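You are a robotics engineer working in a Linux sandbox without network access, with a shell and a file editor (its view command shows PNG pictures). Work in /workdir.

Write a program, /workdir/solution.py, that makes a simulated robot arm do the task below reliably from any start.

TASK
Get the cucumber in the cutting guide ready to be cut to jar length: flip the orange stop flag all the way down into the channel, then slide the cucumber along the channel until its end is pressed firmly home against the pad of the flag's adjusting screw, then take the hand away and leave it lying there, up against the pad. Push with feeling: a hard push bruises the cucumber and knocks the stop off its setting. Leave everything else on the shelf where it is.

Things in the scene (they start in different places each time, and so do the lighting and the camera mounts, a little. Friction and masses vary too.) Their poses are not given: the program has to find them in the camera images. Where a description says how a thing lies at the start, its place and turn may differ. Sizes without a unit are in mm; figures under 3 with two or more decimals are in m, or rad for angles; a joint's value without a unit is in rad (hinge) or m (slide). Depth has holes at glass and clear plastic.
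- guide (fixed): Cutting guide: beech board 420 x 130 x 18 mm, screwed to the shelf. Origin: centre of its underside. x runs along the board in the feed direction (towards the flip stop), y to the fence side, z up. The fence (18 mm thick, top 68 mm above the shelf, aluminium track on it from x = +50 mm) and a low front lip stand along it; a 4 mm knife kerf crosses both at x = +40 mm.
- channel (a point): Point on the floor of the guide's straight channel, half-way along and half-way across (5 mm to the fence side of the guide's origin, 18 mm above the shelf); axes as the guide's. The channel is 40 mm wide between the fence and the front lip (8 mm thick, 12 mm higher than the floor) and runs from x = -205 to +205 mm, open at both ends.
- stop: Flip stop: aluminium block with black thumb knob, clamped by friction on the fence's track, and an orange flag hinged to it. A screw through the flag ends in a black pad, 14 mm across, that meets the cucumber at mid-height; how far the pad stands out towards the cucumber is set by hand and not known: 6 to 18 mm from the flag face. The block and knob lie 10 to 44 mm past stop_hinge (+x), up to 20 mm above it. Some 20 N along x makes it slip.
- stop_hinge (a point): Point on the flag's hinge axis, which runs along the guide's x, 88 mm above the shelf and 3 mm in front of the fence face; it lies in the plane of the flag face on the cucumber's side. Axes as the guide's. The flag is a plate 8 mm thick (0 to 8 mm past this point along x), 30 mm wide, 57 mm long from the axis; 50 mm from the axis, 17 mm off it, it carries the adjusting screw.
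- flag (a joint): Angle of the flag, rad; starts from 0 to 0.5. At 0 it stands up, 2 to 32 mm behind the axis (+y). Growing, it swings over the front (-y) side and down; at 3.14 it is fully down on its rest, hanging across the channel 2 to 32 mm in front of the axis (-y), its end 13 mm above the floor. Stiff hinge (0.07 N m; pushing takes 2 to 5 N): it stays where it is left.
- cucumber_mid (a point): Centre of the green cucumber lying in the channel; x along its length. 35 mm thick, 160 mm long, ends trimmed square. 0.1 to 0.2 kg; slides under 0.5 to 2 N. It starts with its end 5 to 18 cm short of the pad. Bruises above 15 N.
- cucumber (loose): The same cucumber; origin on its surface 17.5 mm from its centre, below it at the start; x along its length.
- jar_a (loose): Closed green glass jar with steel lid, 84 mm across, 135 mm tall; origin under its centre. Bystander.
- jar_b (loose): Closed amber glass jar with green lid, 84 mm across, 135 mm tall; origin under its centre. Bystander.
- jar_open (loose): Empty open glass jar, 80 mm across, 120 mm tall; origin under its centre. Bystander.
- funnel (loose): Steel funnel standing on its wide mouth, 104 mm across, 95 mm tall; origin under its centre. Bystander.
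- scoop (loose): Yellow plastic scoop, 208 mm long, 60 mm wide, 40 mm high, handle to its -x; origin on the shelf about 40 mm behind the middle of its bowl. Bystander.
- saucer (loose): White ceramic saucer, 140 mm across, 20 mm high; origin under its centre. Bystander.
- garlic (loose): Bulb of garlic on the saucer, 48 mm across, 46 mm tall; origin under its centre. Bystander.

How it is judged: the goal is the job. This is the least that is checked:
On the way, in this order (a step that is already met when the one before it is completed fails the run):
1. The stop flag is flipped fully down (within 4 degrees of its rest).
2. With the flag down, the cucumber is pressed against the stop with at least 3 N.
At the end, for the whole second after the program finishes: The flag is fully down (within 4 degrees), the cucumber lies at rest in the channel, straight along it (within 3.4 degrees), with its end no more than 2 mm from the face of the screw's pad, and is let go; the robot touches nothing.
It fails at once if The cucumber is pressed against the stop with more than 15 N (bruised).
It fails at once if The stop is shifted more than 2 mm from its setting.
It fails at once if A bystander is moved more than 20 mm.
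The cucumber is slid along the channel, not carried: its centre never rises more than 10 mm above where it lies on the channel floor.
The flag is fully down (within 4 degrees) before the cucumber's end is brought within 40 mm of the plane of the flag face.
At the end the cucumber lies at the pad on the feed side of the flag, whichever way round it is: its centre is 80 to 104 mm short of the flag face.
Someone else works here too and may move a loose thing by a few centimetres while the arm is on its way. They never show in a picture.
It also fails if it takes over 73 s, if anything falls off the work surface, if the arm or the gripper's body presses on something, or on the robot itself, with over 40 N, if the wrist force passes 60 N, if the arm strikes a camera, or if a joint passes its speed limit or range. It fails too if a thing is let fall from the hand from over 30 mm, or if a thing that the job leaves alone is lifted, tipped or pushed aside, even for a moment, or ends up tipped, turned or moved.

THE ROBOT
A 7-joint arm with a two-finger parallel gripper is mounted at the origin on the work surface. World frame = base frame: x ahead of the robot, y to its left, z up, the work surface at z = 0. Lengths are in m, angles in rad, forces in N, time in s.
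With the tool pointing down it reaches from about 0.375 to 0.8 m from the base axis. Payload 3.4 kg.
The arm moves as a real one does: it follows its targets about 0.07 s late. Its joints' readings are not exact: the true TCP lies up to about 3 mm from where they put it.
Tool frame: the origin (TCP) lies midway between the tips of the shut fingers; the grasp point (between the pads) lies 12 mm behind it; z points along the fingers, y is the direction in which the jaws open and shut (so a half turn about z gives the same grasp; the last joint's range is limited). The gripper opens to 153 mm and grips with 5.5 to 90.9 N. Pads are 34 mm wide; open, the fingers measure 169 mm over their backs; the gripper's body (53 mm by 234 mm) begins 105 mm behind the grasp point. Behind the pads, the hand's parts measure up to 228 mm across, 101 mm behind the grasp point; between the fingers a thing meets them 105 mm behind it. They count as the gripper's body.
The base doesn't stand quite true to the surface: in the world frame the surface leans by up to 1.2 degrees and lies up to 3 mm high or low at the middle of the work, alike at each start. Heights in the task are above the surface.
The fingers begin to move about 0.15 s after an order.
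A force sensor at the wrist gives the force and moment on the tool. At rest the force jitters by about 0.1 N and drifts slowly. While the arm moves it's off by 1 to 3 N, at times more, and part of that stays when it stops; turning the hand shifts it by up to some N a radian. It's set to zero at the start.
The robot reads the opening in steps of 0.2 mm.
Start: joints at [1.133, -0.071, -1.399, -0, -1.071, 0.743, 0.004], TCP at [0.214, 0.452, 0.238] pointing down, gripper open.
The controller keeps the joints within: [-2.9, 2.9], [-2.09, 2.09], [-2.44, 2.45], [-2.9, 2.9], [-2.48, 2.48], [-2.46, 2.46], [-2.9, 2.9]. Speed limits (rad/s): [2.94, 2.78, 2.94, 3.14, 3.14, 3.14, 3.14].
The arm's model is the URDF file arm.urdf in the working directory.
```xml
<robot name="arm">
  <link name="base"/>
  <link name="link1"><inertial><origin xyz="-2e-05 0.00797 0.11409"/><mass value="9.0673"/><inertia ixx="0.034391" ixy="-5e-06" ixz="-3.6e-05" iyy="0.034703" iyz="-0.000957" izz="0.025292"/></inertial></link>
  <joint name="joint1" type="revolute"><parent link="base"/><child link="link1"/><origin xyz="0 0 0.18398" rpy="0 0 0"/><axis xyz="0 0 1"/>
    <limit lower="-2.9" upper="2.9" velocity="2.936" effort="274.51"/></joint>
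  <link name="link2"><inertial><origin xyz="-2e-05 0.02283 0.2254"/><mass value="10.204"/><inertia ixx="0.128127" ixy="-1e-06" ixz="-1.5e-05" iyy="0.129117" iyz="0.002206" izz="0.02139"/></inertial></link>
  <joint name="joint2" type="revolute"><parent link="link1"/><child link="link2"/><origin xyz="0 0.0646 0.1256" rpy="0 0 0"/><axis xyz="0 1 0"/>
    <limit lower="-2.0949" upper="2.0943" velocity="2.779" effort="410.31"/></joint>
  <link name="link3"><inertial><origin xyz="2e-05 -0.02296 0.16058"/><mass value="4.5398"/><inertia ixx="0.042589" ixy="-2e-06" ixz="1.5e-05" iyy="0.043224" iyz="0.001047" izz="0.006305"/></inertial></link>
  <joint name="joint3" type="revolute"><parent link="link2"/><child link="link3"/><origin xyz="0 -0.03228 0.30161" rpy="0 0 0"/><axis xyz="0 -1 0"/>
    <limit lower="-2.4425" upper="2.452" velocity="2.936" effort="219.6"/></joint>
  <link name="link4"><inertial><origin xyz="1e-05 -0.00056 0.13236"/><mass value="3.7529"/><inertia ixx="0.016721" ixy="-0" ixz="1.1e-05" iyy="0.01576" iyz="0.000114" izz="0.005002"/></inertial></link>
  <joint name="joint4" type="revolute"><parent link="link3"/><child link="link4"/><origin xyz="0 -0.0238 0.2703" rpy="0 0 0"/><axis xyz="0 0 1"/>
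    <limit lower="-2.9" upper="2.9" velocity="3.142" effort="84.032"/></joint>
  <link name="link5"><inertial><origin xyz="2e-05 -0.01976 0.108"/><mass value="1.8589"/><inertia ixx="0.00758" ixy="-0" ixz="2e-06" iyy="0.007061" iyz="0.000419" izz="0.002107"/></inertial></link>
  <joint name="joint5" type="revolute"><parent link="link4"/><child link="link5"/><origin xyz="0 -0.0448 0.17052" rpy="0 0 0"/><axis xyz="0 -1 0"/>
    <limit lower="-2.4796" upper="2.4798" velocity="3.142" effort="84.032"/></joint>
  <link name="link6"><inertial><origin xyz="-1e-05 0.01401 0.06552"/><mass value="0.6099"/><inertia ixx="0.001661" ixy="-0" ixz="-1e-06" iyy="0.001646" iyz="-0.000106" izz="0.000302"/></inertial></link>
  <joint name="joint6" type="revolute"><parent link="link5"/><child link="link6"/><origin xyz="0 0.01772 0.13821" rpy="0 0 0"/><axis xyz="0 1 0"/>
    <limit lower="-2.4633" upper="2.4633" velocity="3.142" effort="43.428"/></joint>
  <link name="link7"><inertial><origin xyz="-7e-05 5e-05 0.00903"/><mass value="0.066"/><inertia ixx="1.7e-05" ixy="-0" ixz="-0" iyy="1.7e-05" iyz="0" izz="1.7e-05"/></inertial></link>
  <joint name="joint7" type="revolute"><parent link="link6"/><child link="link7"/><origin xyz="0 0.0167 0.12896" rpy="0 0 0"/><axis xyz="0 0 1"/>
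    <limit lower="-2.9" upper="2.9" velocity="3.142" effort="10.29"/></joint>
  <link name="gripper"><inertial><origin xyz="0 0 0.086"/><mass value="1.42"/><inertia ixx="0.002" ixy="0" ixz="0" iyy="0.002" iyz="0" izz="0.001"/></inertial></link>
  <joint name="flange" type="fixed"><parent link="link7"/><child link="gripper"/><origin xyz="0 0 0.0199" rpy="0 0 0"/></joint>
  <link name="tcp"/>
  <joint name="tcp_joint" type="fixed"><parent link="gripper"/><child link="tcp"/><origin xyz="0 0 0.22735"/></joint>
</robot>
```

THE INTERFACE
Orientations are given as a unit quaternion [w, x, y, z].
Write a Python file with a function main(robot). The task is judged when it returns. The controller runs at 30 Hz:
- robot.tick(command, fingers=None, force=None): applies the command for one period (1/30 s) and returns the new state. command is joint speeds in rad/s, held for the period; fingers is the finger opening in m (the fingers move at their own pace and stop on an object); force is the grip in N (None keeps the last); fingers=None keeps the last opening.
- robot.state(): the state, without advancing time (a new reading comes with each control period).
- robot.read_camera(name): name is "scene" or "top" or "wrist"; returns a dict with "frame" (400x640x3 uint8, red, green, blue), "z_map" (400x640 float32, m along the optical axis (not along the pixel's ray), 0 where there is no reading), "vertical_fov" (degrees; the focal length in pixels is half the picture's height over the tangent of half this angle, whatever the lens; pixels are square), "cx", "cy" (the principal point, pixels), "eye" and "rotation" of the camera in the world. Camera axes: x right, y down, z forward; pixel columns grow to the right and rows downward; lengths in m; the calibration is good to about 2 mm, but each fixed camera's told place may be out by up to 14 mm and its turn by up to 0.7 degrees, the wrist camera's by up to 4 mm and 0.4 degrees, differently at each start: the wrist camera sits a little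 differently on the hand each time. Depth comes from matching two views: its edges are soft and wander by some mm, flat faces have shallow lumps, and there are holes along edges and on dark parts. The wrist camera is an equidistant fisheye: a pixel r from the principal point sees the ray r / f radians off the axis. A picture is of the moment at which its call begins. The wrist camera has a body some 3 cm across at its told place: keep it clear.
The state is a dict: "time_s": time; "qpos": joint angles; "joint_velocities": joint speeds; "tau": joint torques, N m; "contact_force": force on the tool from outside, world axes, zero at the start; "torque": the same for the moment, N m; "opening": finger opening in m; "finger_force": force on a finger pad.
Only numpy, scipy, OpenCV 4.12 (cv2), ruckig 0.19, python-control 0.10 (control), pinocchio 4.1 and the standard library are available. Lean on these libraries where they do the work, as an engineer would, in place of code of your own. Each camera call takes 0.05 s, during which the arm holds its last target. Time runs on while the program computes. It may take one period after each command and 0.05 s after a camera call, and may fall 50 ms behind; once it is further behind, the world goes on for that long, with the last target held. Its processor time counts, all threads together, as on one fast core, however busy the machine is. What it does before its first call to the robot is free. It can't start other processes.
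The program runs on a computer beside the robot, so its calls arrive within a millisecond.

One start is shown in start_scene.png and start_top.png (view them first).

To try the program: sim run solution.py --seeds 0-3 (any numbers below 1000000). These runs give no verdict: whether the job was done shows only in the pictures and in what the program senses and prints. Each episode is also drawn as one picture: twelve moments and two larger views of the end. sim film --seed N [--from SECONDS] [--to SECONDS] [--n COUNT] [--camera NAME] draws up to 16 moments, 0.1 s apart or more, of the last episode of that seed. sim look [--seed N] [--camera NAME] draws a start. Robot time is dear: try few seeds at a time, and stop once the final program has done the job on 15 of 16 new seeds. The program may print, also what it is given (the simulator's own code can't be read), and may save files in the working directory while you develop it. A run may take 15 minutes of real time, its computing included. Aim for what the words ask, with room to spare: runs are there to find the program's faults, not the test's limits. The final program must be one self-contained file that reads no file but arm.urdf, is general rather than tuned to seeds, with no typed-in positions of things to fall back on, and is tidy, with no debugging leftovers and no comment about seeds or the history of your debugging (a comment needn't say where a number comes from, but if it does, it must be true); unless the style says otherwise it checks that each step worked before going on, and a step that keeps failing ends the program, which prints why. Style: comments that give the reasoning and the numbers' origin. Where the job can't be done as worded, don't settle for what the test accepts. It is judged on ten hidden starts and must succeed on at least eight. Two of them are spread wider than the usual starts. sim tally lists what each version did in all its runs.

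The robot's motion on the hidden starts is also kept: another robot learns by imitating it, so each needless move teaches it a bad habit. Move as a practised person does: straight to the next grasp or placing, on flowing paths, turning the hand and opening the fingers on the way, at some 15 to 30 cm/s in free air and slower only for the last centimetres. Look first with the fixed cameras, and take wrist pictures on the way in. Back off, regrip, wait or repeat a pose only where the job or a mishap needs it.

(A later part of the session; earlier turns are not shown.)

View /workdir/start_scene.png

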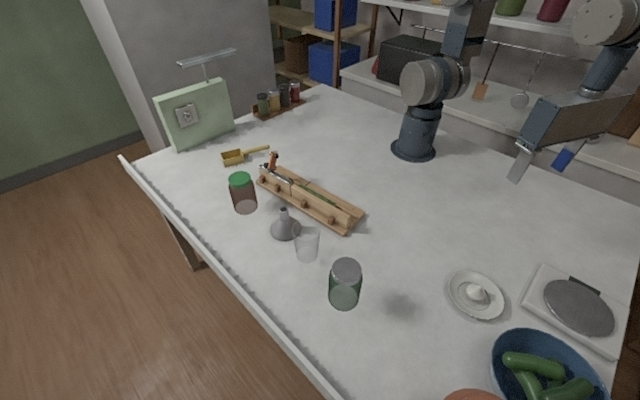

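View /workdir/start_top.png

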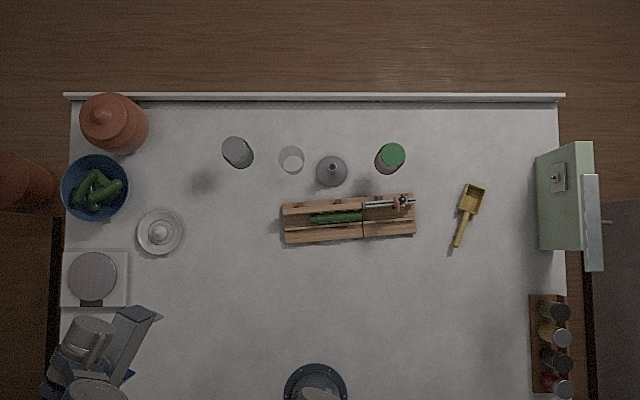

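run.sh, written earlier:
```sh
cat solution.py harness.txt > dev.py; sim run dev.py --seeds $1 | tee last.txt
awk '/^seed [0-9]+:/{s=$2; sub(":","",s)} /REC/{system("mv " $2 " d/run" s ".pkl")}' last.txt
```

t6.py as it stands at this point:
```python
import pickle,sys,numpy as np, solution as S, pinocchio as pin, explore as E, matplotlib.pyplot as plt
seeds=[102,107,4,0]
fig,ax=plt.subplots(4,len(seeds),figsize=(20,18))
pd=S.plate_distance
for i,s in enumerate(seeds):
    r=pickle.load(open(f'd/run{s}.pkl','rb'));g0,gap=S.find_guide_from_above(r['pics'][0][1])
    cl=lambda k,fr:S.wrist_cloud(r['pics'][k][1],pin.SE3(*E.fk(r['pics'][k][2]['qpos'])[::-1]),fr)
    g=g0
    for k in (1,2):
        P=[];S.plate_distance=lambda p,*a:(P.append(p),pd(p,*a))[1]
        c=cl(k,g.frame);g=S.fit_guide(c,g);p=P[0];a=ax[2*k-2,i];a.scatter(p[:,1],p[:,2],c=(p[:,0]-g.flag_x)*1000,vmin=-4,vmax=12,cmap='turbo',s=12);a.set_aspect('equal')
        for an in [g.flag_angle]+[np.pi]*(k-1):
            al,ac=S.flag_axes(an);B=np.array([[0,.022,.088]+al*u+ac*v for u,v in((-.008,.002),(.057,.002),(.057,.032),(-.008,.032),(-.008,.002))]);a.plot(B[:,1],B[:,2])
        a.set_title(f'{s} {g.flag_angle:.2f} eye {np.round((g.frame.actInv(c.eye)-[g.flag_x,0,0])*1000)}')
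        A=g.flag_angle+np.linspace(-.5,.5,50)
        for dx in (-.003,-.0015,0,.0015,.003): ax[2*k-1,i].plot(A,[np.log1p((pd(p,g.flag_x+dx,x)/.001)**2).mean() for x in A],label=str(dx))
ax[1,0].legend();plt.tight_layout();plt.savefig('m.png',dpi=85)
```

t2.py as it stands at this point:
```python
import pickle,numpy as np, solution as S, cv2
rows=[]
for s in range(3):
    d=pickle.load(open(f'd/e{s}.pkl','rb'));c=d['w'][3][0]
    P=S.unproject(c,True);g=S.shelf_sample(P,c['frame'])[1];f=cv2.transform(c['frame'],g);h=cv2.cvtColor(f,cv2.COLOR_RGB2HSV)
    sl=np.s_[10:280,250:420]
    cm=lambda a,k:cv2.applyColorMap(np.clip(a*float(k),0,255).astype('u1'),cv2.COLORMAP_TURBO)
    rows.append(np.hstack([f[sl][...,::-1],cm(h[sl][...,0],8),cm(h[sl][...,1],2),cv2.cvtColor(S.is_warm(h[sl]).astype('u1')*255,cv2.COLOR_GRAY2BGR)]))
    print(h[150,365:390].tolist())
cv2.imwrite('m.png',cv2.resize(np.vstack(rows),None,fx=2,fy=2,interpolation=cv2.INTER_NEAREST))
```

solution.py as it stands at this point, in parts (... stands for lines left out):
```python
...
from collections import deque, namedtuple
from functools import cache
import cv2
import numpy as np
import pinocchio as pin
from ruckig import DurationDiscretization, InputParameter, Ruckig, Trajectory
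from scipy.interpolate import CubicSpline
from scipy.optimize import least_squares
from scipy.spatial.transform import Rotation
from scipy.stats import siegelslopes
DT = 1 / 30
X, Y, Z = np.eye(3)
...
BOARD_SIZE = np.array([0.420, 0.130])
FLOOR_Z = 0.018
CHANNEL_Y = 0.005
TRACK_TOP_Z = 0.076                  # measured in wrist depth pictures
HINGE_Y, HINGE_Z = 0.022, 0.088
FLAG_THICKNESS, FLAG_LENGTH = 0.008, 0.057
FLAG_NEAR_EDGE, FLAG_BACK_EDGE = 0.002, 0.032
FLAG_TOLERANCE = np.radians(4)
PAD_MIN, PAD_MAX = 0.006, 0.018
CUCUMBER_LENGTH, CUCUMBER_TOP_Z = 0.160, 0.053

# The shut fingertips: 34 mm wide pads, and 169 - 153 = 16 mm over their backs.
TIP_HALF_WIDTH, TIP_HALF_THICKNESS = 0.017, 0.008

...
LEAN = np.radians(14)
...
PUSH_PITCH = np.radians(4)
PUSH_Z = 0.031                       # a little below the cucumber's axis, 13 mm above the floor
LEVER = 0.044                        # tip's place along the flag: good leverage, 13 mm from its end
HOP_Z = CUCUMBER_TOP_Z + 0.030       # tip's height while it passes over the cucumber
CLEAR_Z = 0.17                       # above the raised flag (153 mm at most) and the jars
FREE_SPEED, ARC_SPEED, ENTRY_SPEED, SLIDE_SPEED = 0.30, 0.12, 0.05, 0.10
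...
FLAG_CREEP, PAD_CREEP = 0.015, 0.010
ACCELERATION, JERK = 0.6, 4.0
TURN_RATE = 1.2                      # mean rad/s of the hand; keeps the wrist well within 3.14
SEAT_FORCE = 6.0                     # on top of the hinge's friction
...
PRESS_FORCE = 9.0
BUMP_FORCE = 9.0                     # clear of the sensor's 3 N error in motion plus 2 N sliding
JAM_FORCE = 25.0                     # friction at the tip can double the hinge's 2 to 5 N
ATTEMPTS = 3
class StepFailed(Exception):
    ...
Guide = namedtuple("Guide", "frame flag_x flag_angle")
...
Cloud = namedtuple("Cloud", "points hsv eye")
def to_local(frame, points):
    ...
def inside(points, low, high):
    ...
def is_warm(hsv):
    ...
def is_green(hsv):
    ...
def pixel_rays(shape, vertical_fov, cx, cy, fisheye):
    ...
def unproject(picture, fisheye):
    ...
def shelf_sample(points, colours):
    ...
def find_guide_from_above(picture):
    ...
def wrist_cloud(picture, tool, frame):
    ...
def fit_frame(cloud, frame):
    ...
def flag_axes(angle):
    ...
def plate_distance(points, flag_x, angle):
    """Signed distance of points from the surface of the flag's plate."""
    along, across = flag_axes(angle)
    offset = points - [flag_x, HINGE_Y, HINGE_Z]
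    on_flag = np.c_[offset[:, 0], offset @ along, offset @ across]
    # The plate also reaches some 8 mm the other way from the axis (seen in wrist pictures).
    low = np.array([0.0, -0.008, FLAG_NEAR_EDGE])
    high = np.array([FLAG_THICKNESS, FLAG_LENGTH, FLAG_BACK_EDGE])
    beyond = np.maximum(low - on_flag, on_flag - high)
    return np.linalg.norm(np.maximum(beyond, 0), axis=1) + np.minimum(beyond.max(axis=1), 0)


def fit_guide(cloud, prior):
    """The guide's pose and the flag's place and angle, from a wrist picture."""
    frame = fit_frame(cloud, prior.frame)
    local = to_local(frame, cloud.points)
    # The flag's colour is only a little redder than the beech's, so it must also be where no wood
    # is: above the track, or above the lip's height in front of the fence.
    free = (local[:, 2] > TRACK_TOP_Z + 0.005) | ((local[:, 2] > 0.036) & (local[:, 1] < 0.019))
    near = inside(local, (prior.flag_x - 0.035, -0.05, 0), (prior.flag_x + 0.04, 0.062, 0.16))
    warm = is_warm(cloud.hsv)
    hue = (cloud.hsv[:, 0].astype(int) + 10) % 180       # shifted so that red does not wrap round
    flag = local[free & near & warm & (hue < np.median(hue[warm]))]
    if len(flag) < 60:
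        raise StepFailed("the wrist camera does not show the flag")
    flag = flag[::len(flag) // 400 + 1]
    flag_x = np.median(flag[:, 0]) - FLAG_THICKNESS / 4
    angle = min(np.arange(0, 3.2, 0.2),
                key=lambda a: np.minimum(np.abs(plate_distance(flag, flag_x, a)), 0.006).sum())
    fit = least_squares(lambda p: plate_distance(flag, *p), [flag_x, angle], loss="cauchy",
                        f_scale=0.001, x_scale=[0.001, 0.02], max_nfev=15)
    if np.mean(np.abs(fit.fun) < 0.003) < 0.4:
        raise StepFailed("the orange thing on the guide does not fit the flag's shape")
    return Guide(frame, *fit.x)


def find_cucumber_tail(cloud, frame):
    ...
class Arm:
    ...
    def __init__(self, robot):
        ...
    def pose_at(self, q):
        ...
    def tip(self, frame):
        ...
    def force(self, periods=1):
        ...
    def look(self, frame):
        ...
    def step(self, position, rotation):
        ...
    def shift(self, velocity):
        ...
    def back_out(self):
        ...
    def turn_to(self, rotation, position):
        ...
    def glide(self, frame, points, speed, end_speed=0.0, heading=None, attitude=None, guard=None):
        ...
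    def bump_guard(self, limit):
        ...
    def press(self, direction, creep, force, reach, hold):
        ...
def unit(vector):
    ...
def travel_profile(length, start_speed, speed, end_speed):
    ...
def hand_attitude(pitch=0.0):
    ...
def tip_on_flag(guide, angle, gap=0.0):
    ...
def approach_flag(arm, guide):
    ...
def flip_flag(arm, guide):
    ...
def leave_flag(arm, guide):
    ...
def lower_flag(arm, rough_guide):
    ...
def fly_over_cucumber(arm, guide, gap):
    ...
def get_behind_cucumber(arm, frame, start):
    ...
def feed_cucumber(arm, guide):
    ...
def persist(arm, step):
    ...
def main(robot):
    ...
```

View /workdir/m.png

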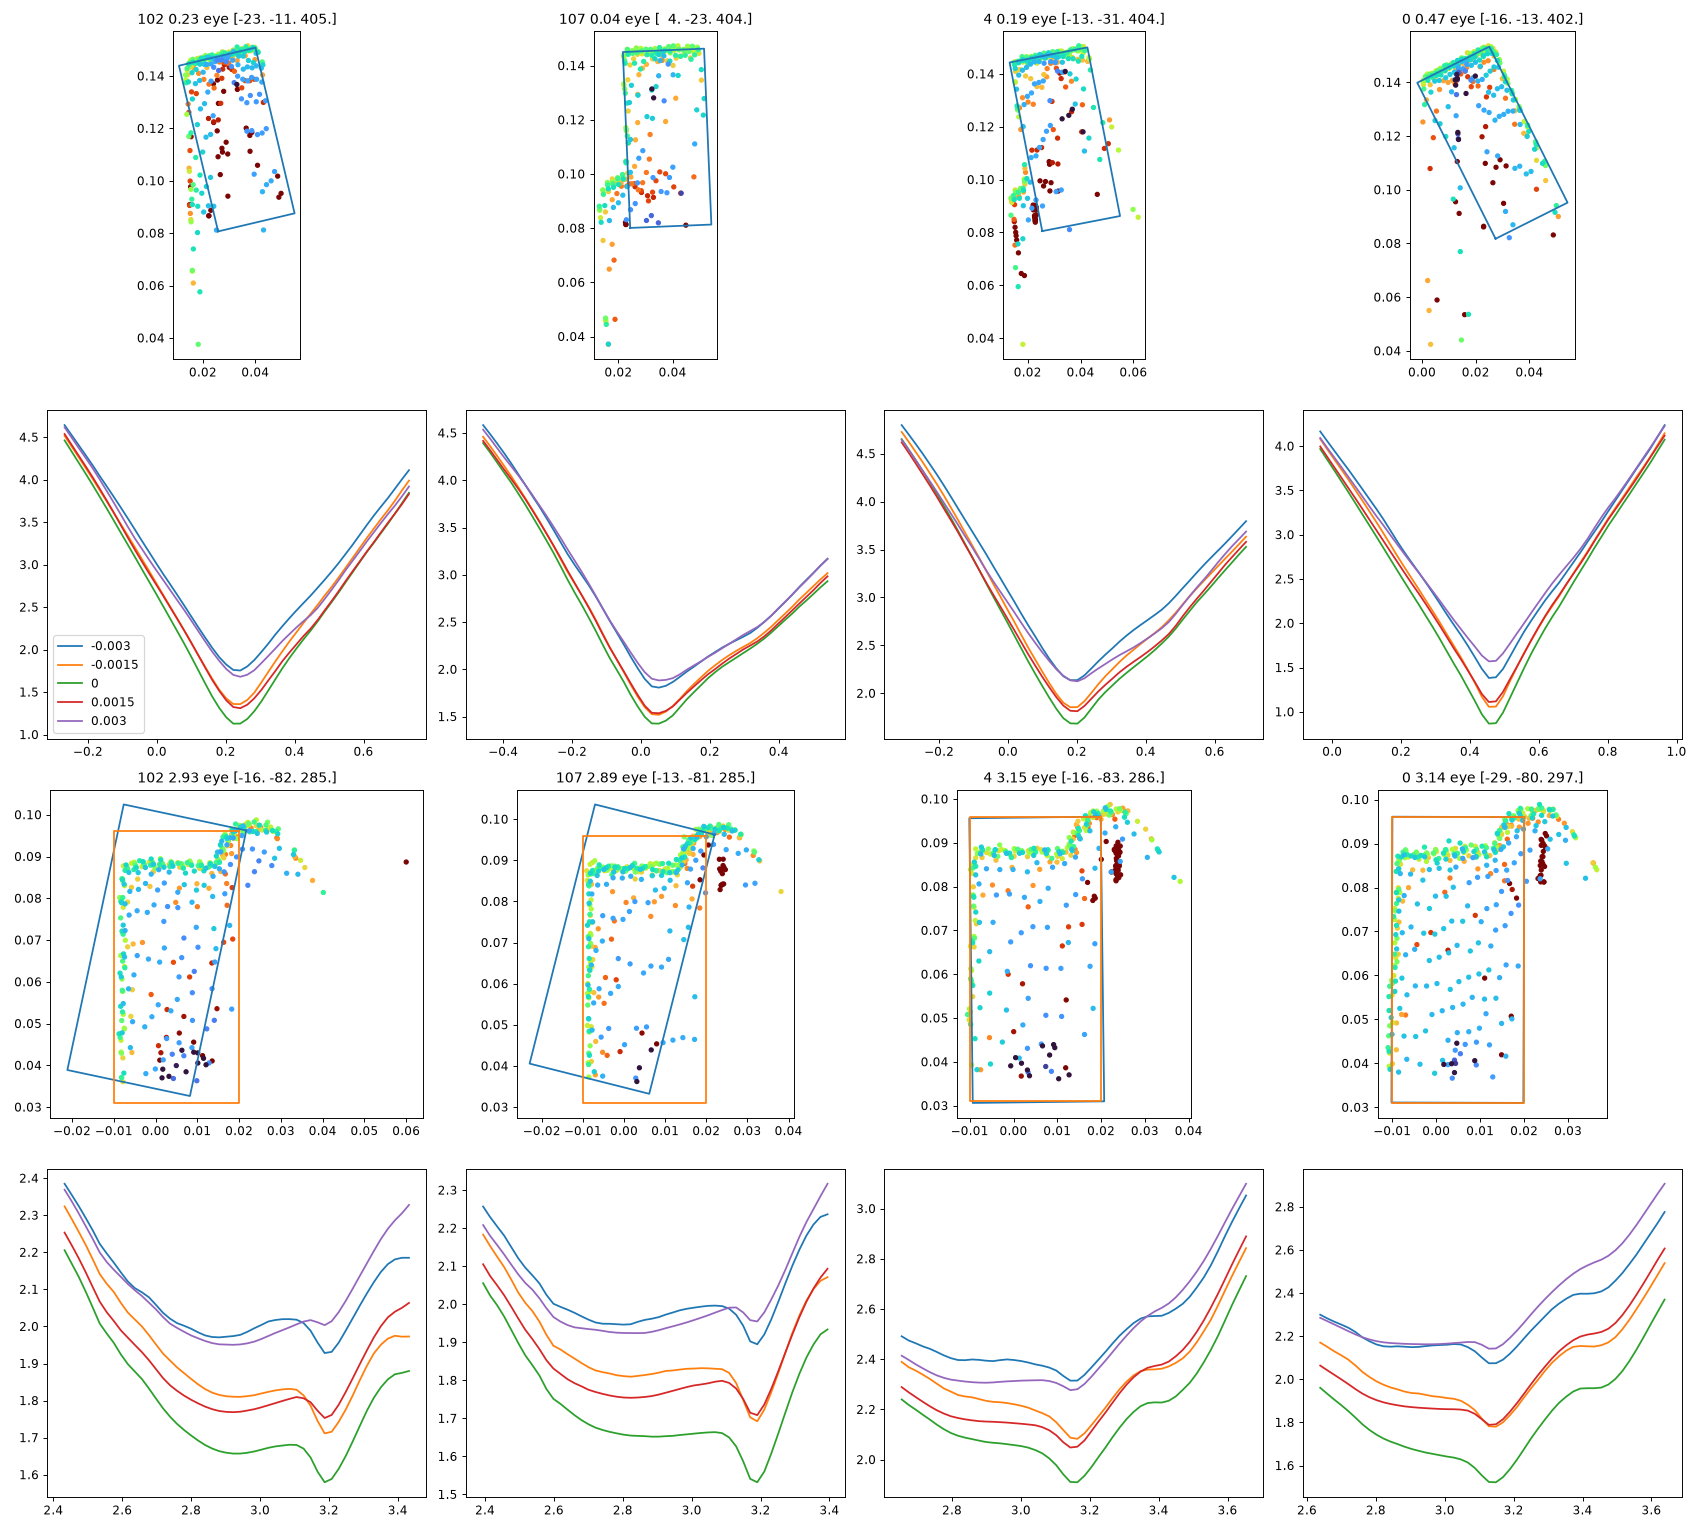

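```bash
cd /workdir; python3 - <<'E'
s=open('solution.py').read()
def rep(a,b):
    global s
    assert a in s,a
    s=s.replace(a,b)
rep("""    # The plate also reaches some 8 mm the other way from the axis (seen in wrist pictures).
    low = np.array([0.0, -0.008, FLAG_NEAR_EDGE])""","    low = np.array([0.0, 0.0, FLAG_NEAR_EDGE])")
rep("FLAG_TOLERANCE = np","HUB_RADIUS = 0.010                   # the flag's round boss, measured in wrist depth pictures\nFLAG_TOLERANCE = np")
rep("""    flag = local[free & near & warm & (hue < np.median(hue[warm]))]
""","""    flag = local[free & near & warm & (hue < np.median(hue[warm]))]
    # The hub looks the same at every angle, so it is left out.
    flag = flag[np.hypot(flag[:, 1] - HINGE_Y, flag[:, 2] - HINGE_Z) > HUB_RADIUS + 0.003]
""")
rep("""    angle = min(np.arange(0, 3.2, 0.2),
                key=lambda a: np.minimum(np.abs(plate_distance(flag, flag_x, a)), 0.006).sum())
""","""    # The search's steps move the flag's end by 3.5 mm, so one of them is within reach of the fit.
    angle = min(np.arange(0, 3.25, 0.06),
                key=lambda a: np.minimum(np.abs(plate_distance(flag, flag_x, a)), 0.004).sum())
""")
rep("flag_x = np.median(flag[:, 0]) - FLAG_THICKNESS / 4","flag_x = np.median(flag[:, 0]) - FLAG_THICKNESS / 2")
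open('solution.py','w').write(s)
E
cat > t7.py <<'E'
import pickle,time,numpy as np, solution as S, pinocchio as pin, explore as E
ls=S.least_squares;fr=[]
def L(*a,**k): f=ls(*a,**k);fr.append((len(f.fun),round(np.mean(abs(f.fun)<.003),2)));return f
S.least_squares=L
for s in [0,1,2,3,4,5,6,7,102,107]:
    r=pickle.load(open(f'd/run{s}.pkl','rb'));g,gap=S.find_guide_from_above(r['pics'][0][1]);print(s,end=' ')
    for k in (1,2):
        t=time.process_time();g=S.fit_guide(S.wrist_cloud(r['pics'][k][1],pin.SE3(*E.fk(r['pics'][k][2]['qpos'])[::-1]),g.frame),g)
        print(f'| x {g.flag_x*1000:.1f} ang {np.degrees(g.flag_angle):.1f} {fr[-1][0]} {fr[-1][1]} {time.process_time()-t:.3f}s',end=' ')
    print()
for s in range(3):
    d=pickle.load(open(f'd/e{s}.pkl','rb'));g=S.find_guide_from_above(d['top'])[0]
    for c,st in d['w'][1:8]:
        h=S.fit_guide(S.wrist_cloud(c,pin.SE3(*E.fk(st['qpos'])[::-1]),g.frame),g);print(f'{h.flag_x*1000:.1f} {np.degrees(h.flag_angle):.1f}',end=' | ')
    print()
E
OMP_NUM_THREADS=1 python3 t7.py; sed -i 's/(-.008,.002)/(0,.002)/g;s/(-.008,.032)/(0,.032)/' t6.py; python3 t6.py
```

View /workdir/m.png

```text
0 | x 152.2 ang 26.7 291 0.88 0.037s | x 151.1 ang 180.1 354 0.95 0.032s 
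1 | x 152.2 ang 11.9 346 0.75 0.035s | x 151.0 ang 179.4 285 0.8 0.035s 
2 | x 143.5 ang 21.3 327 0.78 0.030s | x 142.2 ang 181.1 370 0.86 0.035s 
3 | x 106.6 ang 12.9 214 0.89 0.037s | x 106.0 ang 181.9 346 0.88 0.047s 
4 | x 142.0 ang 10.8 221 0.92 0.033s | x 141.1 ang 180.7 349 0.9 0.039s 
5 | x 117.4 ang 12.8 247 0.86 0.033s | x 117.1 ang 179.8 374 0.88 0.045s 
6 | x 147.6 ang 17.9 231 0.86 0.030s | x 146.0 ang 180.7 323 0.91 0.038s 
7 | x 123.3 ang 23.6 272 0.89 0.025s | x 122.6 ang 181.3 352 0.91 0.025s 
102 | x 156.6 ang 13.5 275 0.86 0.026s | x 155.7 ang 181.9 335 0.89 0.026s 
107 | x 120.7 ang 2.2 377 0.93 0.030s | x 119.3 ang 181.4 308 0.96 0.033s 
150.1 26.3 | 151.0 26.6 | 150.9 27.3 | 151.4 27.6 | 151.8 26.7 | 150.5 26.2 | 150.5 26.8 | 
148.4 11.3 | 149.8 10.9 | 150.4 12.0 | 150.7 12.6 | 151.1 13.1 | 149.8 11.1 | 149.6 11.7 | 
141.4 21.3 | 141.7 21.8 | 142.8 22.0 | 143.2 22.1 | 142.9 21.4 | 142.1 19.1 | 141.6 22.0 |
```

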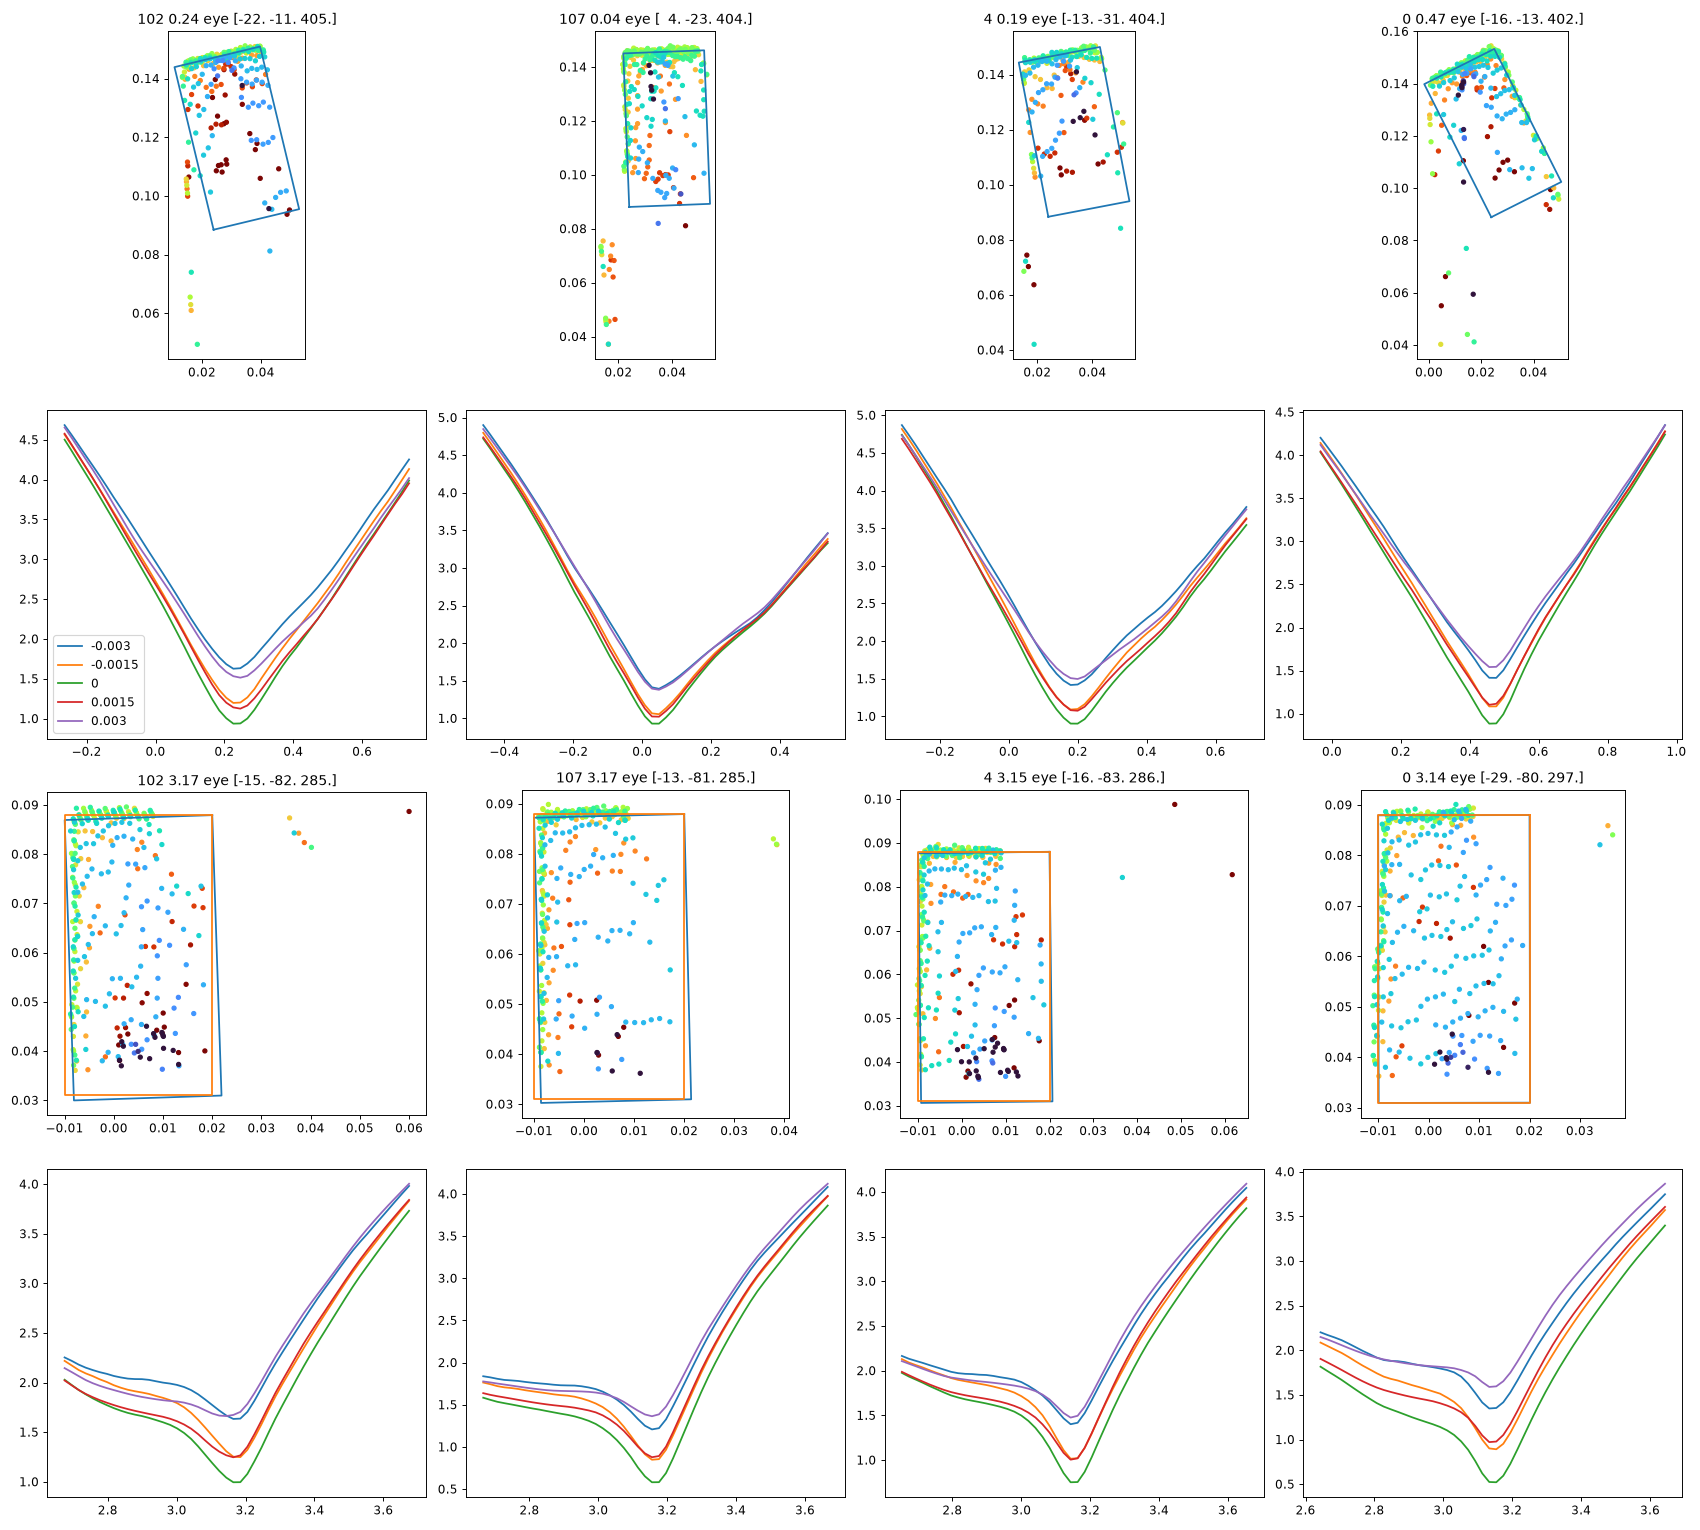

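```bash
cd /workdir; awk 'length>100' solution.py; sim run solution.py --seeds 200-207
```

```text
seed 200: ran (14.85 s)
  peaks (forces smoothed over 0.04 s; joint_speed as a share of its limit): {'wrist_N': 12.86, 'joint_speed': 0.3}
  printed:
    Flag felt on its rest and seen at 180.5 degrees.
    Cucumber pressed home with 7.9 N, 13.7 mm from the flag, and seen within 0.8 mm of there afterwards.
seed 201: ran (15.15 s)
  peaks (forces smoothed over 0.04 s; joint_speed as a share of its limit): {'wrist_N': 12.5, 'joint_speed': 0.31}
  printed:
    Flag felt on its rest and seen at 180.6 degrees.
    Cucumber pressed home with 7.8 N, 7.4 mm from the flag, and seen within 0.3 mm of there afterwards.
seed 202: ran (13.58 s)
  peaks (forces smoothed over 0.04 s; joint_speed as a share of its limit): {'wrist_N': 12.8, 'joint_speed': 0.3}
  printed:
    Flag felt on its rest and seen at 180.6 degrees.
    Cucumber pressed home with 7.8 N, 14.0 mm from the flag, and seen within 0.8 mm of there afterwards.
seed 203: ran (14.3 s, 0.05 s of it while the program computed)
  peaks (forces smoothed over 0.04 s; joint_speed as a share of its limit): {'wrist_N': 12.0, 'joint_speed': 0.34}
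  printed:
    Flag felt on its rest and seen at 180.5 degrees.
    Cucumber pressed home with 7.8 N, 14.7 mm from the flag, and seen within 0.5 mm of there afterwards.
seed 204: ran (15.55 s)
  peaks (forces smoothed over 0.04 s; joint_speed as a share of its limit): {'wrist_N': 13.4, 'joint_speed': 0.35}
  printed:
    Flag felt on its rest and seen at 181.9 degrees.
    Cucumber pressed home with 8.0 N, 7.1 mm from the flag, and seen within 0.7 mm of there afterwards.
seed 205: ran (15.38 s)
  peaks (forces smoothed over 0.04 s; joint_speed as a share of its limit): {'wrist_N': 12.62, 'joint_speed': 0.36}
  printed:
    Flag felt on its rest and seen at 181.4 degrees.
    Cucumber pressed home with 7.6 N, 12.3 mm from the flag, and seen within 0.2 mm of there afterwards.
seed 206: ran (13.85 s)
  peaks (forces smoothed over 0.04 s; joint_speed as a share of its limit): {'wrist_N': 12.27, 'joint_speed': 0.3}
  printed:
    Flag felt on its rest and seen at 180.1 degrees.
    Cucumber pressed home with 7.8 N, 17.9 mm from the flag, and seen within 0.6 mm of there afterwards.
seed 207: ran (14.48 s)
  peaks (forces smoothed over 0.04 s; joint_speed as a share of its limit): {'wrist_N': 12.48, 'joint_speed': 0.32}
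  printed:
    Flag felt on its rest and seen at 181.3 degrees.
    Cucumber pressed home with 7.8 N, 17.6 mm from the flag, and seen within 0.5 mm of there afterwards.
seed 200 drawn, picture: /workdir/pics/film_39_200.png
seed 201 drawn, picture: /workdir/pics/film_39_201.png
seed 202 drawn, picture: /workdir/pics/film_39_202.png
seed 203 drawn, picture: /workdir/pics/film_39_203.png
seed 204 drawn, picture: /workdir/pics/film_39_204.png
seed 205 drawn, picture: /workdir/pics/film_39_205.png
seed 206 drawn, picture: /workdir/pics/film_39_206.png
seed 207 drawn, picture: /workdir/pics/film_39_207.png
8 run
```

```bash
cd /workdir; sim run solution.py --seeds 208-215; python3 -c "
import cv2,glob,numpy as np
ims=[cv2.imread(glob.glob(f'pics/film_*_{s}.png')[0]) for s in range(200,216)]
t=[cv2.resize(np.hstack([i[675:975,200:400],i[775:1075,760:1060]]),None,fx=1,fy=1) for i in ims]
cv2.imwrite('m.png',np.vstack([np.hstack(t[k:k+4]) for k in range(0,16,4)]))"; sim tally solution.py | tail -30
```

View /workdir/m.png

View /workdir/pics/film_39_204.png

```text
seed 208: ran (14.02 s)
  peaks (forces smoothed over 0.04 s; joint_speed as a share of its limit): {'wrist_N': 13.45, 'joint_speed': 0.27}
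  printed:
    Flag felt on its rest and seen at 181.3 degrees.
    Cucumber pressed home with 7.9 N, 17.9 mm from the flag, and seen within 0.8 mm of there afterwards.
seed 209: ran (14.15 s)
  peaks (forces smoothed over 0.04 s; joint_speed as a share of its limit): {'wrist_N': 13.8, 'joint_speed': 0.32}
  printed:
    Flag felt on its rest and seen at 181.1 degrees.
    Cucumber pressed home with 8.0 N, 16.5 mm from the flag, and seen within 0.2 mm of there afterwards.
seed 210: ran (14.15 s)
  peaks (forces smoothed over 0.04 s; joint_speed as a share of its limit): {'wrist_N': 13.16, 'joint_speed': 0.26}
  printed:
    Flag felt on its rest and seen at 180.6 degrees.
    Cucumber pressed home with 7.8 N, 13.1 mm from the flag, and seen within 1.0 mm of there afterwards.
seed 211: ran (13.75 s)
  peaks (forces smoothed over 0.04 s; joint_speed as a share of its limit): {'wrist_N': 13.63, 'joint_speed': 0.29}
  printed:
    Flag felt on its rest and seen at 181.4 degrees.
    Cucumber pressed home with 7.9 N, 18.3 mm from the flag, and seen within 1.3 mm of there afterwards.
seed 212: ran (13.82 s)
  peaks (forces smoothed over 0.04 s; joint_speed as a share of its limit): {'wrist_N': 13.6, 'joint_speed': 0.26}
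  printed:
    Flag felt on its rest and seen at 181.1 degrees.
    Cucumber pressed home with 7.8 N, 18.9 mm from the flag, and seen within 0.6 mm of there afterwards.
seed 213: ran (14.88 s)
  peaks (forces smoothed over 0.04 s; joint_speed as a share of its limit): {'wrist_N': 13.67, 'joint_speed': 0.35}
  printed:
    Flag felt on its rest and seen at 181.3 degrees.
    Cucumber pressed home with 7.8 N, 17.1 mm from the flag, and seen within 0.9 mm of there afterwards.
seed 214: ran (14.28 s)
  peaks (forces smoothed over 0.04 s; joint_speed as a share of its limit): {'wrist_N': 12.91, 'joint_speed': 0.29}
  printed:
    Flag felt on its rest and seen at 181.1 degrees.
    Cucumber pressed home with 8.0 N, 18.6 mm from the flag, and seen within 0.4 mm of there afterwards.
seed 215: ran (14.68 s)
  peaks (forces smoothed over 0.04 s; joint_speed as a share of its limit): {'wrist_N': 12.64, 'joint_speed': 0.28}
  printed:
    Flag felt on its rest and seen at 181.6 degrees.
    Cucumber pressed home with 7.9 N, 11.7 mm from the flag, and seen within 0.0 mm of there afterwards.
seed 208 drawn, picture: /workdir/pics/film_47_208.png
seed 209 drawn, picture: /workdir/pics/film_47_209.png
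seed 210 drawn, picture: /workdir/pics/film_47_210.png
seed 211 drawn, picture: /workdir/pics/film_47_211.png
seed 212 drawn, picture: /workdir/pics/film_47_212.png
seed 213 drawn, picture: /workdir/pics/film_47_213.png
seed 214 drawn, picture: /workdir/pics/film_47_214.png
seed 215 drawn, picture: /workdir/pics/film_47_215.png
8 run
version 1, grab.py: 6 runs, on seeds 0-5; peak wrist force 0 N, highest fall 0 mm, largest shift of a thing to be left alone 0 mm
version 2, explore.py: 3 runs, on seeds 0-2; peak wrist force 4 N, highest fall 0 mm, largest shift of a thing to be left alone 0 mm
version 3, dev.py: 2 runs, on seeds 0-1; peak wrist force 14 N, highest fall 0 mm, largest shift of a thing to be left alone 0 mm
version 4, dev.py: 2 runs, on seeds 2-3; peak wrist force 13 N, highest fall 0 mm, largest shift of a thing to be left alone 0 mm
version 5, dev.py: 4 runs, on seeds 4-7; peak wrist force 13 N, highest fall 0 mm, largest shift of a thing to be left alone 0 mm
version 6, fault.py: 2 runs, on seeds 8-9; peak wrist force 80 N, highest fall 0 mm, largest shift of a thing to be left alone 0 mm
version 7, fault.py: 2 runs, on seeds 8-9; peak wrist force 45 N, highest fall 0 mm, largest shift of a thing to be left alone 0 mm
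version 8, solution.py: 8 runs, on seeds 100-107; peak wrist force 13 N, highest fall 0 mm, largest shift of a thing to be left alone 0 mm
version 9, dev.py: 2 runs, on seeds 102,107; peak wrist force 13 N, highest fall 0 mm, largest shift of a thing to be left alone 0 mm
version 10, solution.py as it stands: 16 runs, on seeds 200-215; peak wrist force 14 N, highest fall 0 mm, largest shift of a thing to be left alone 0 mm
```

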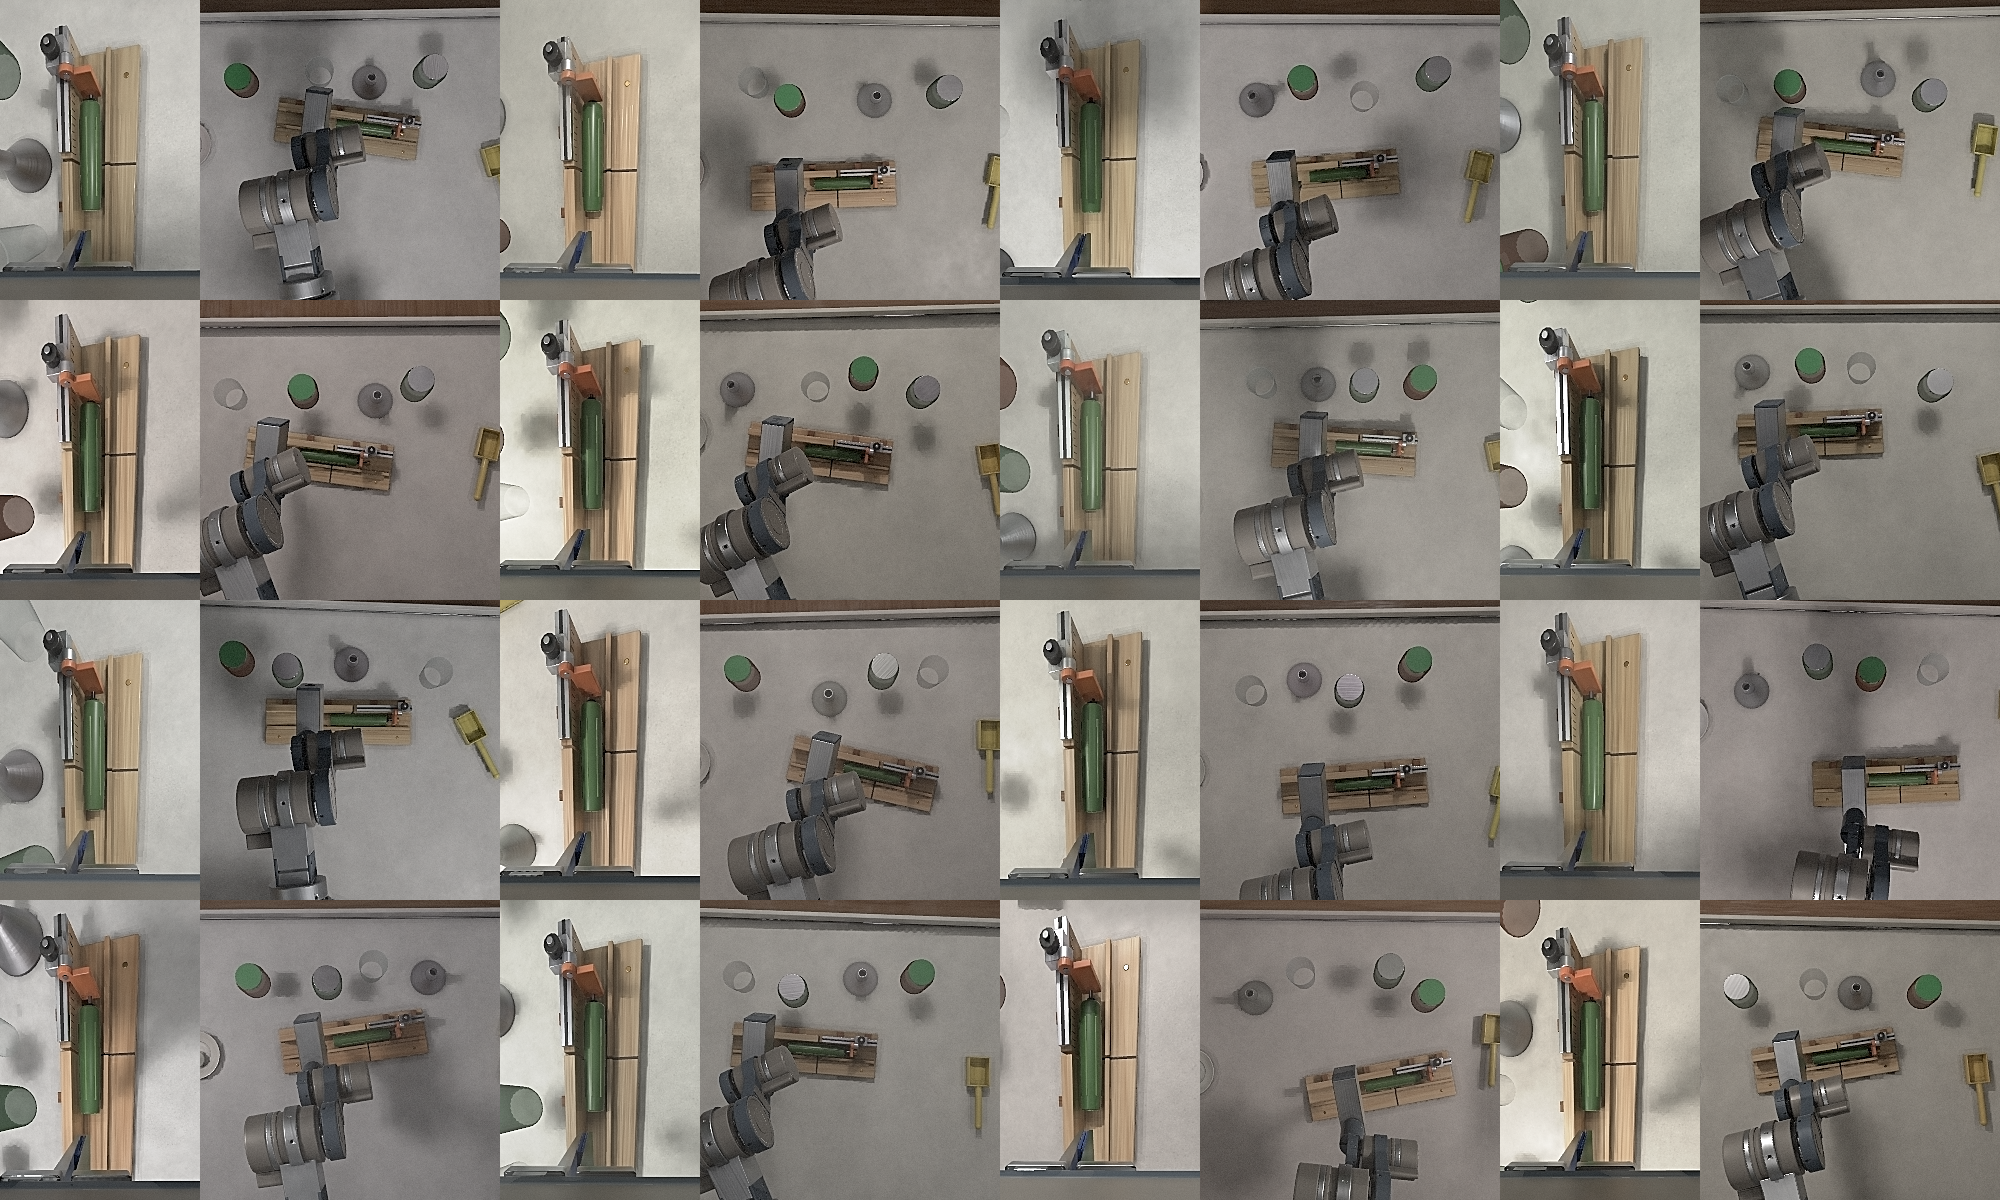

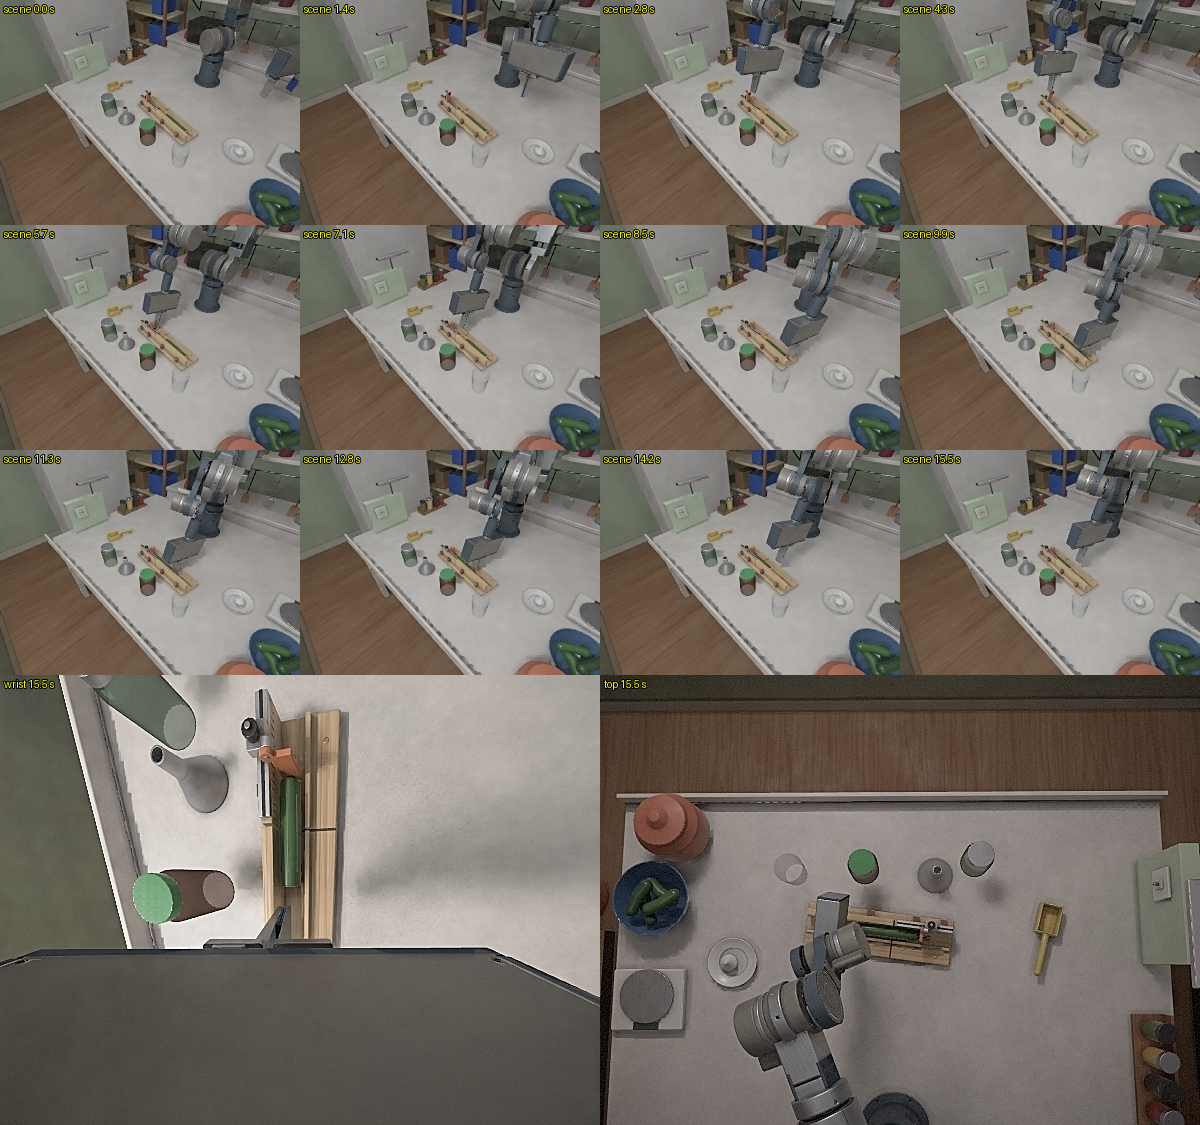

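```bash
cd /workdir; python3 -c "
import cv2,glob,numpy as np
t=[cv2.resize(cv2.imread(glob.glob(f'pics/film_*_{s}.png')[0])[735:800,255:320],None,fx=5,fy=5,interpolation=cv2.INTER_CUBIC) for s in (206,208,211,212,214,204)]
cv2.imwrite('m.png',np.hstack(t))"; mkdir -p dev; mv ed*.py t[0-9].py p1.py pl.py u.py dry.py dev.py fault.py grab.py explore.py harness.txt run.sh last.txt e.png w.png d dev/; rm -rf __pycache__; ls
```

View /workdir/m.png

```text
arm.urdf
dev
m.png
pics
solution.py
start_scene.png
start_top.png
```

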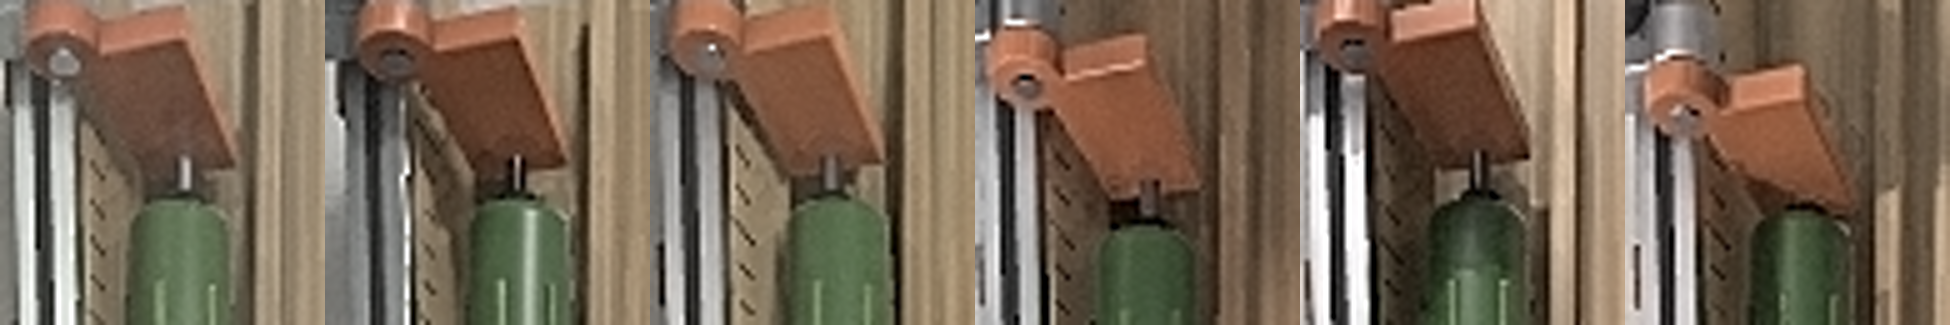

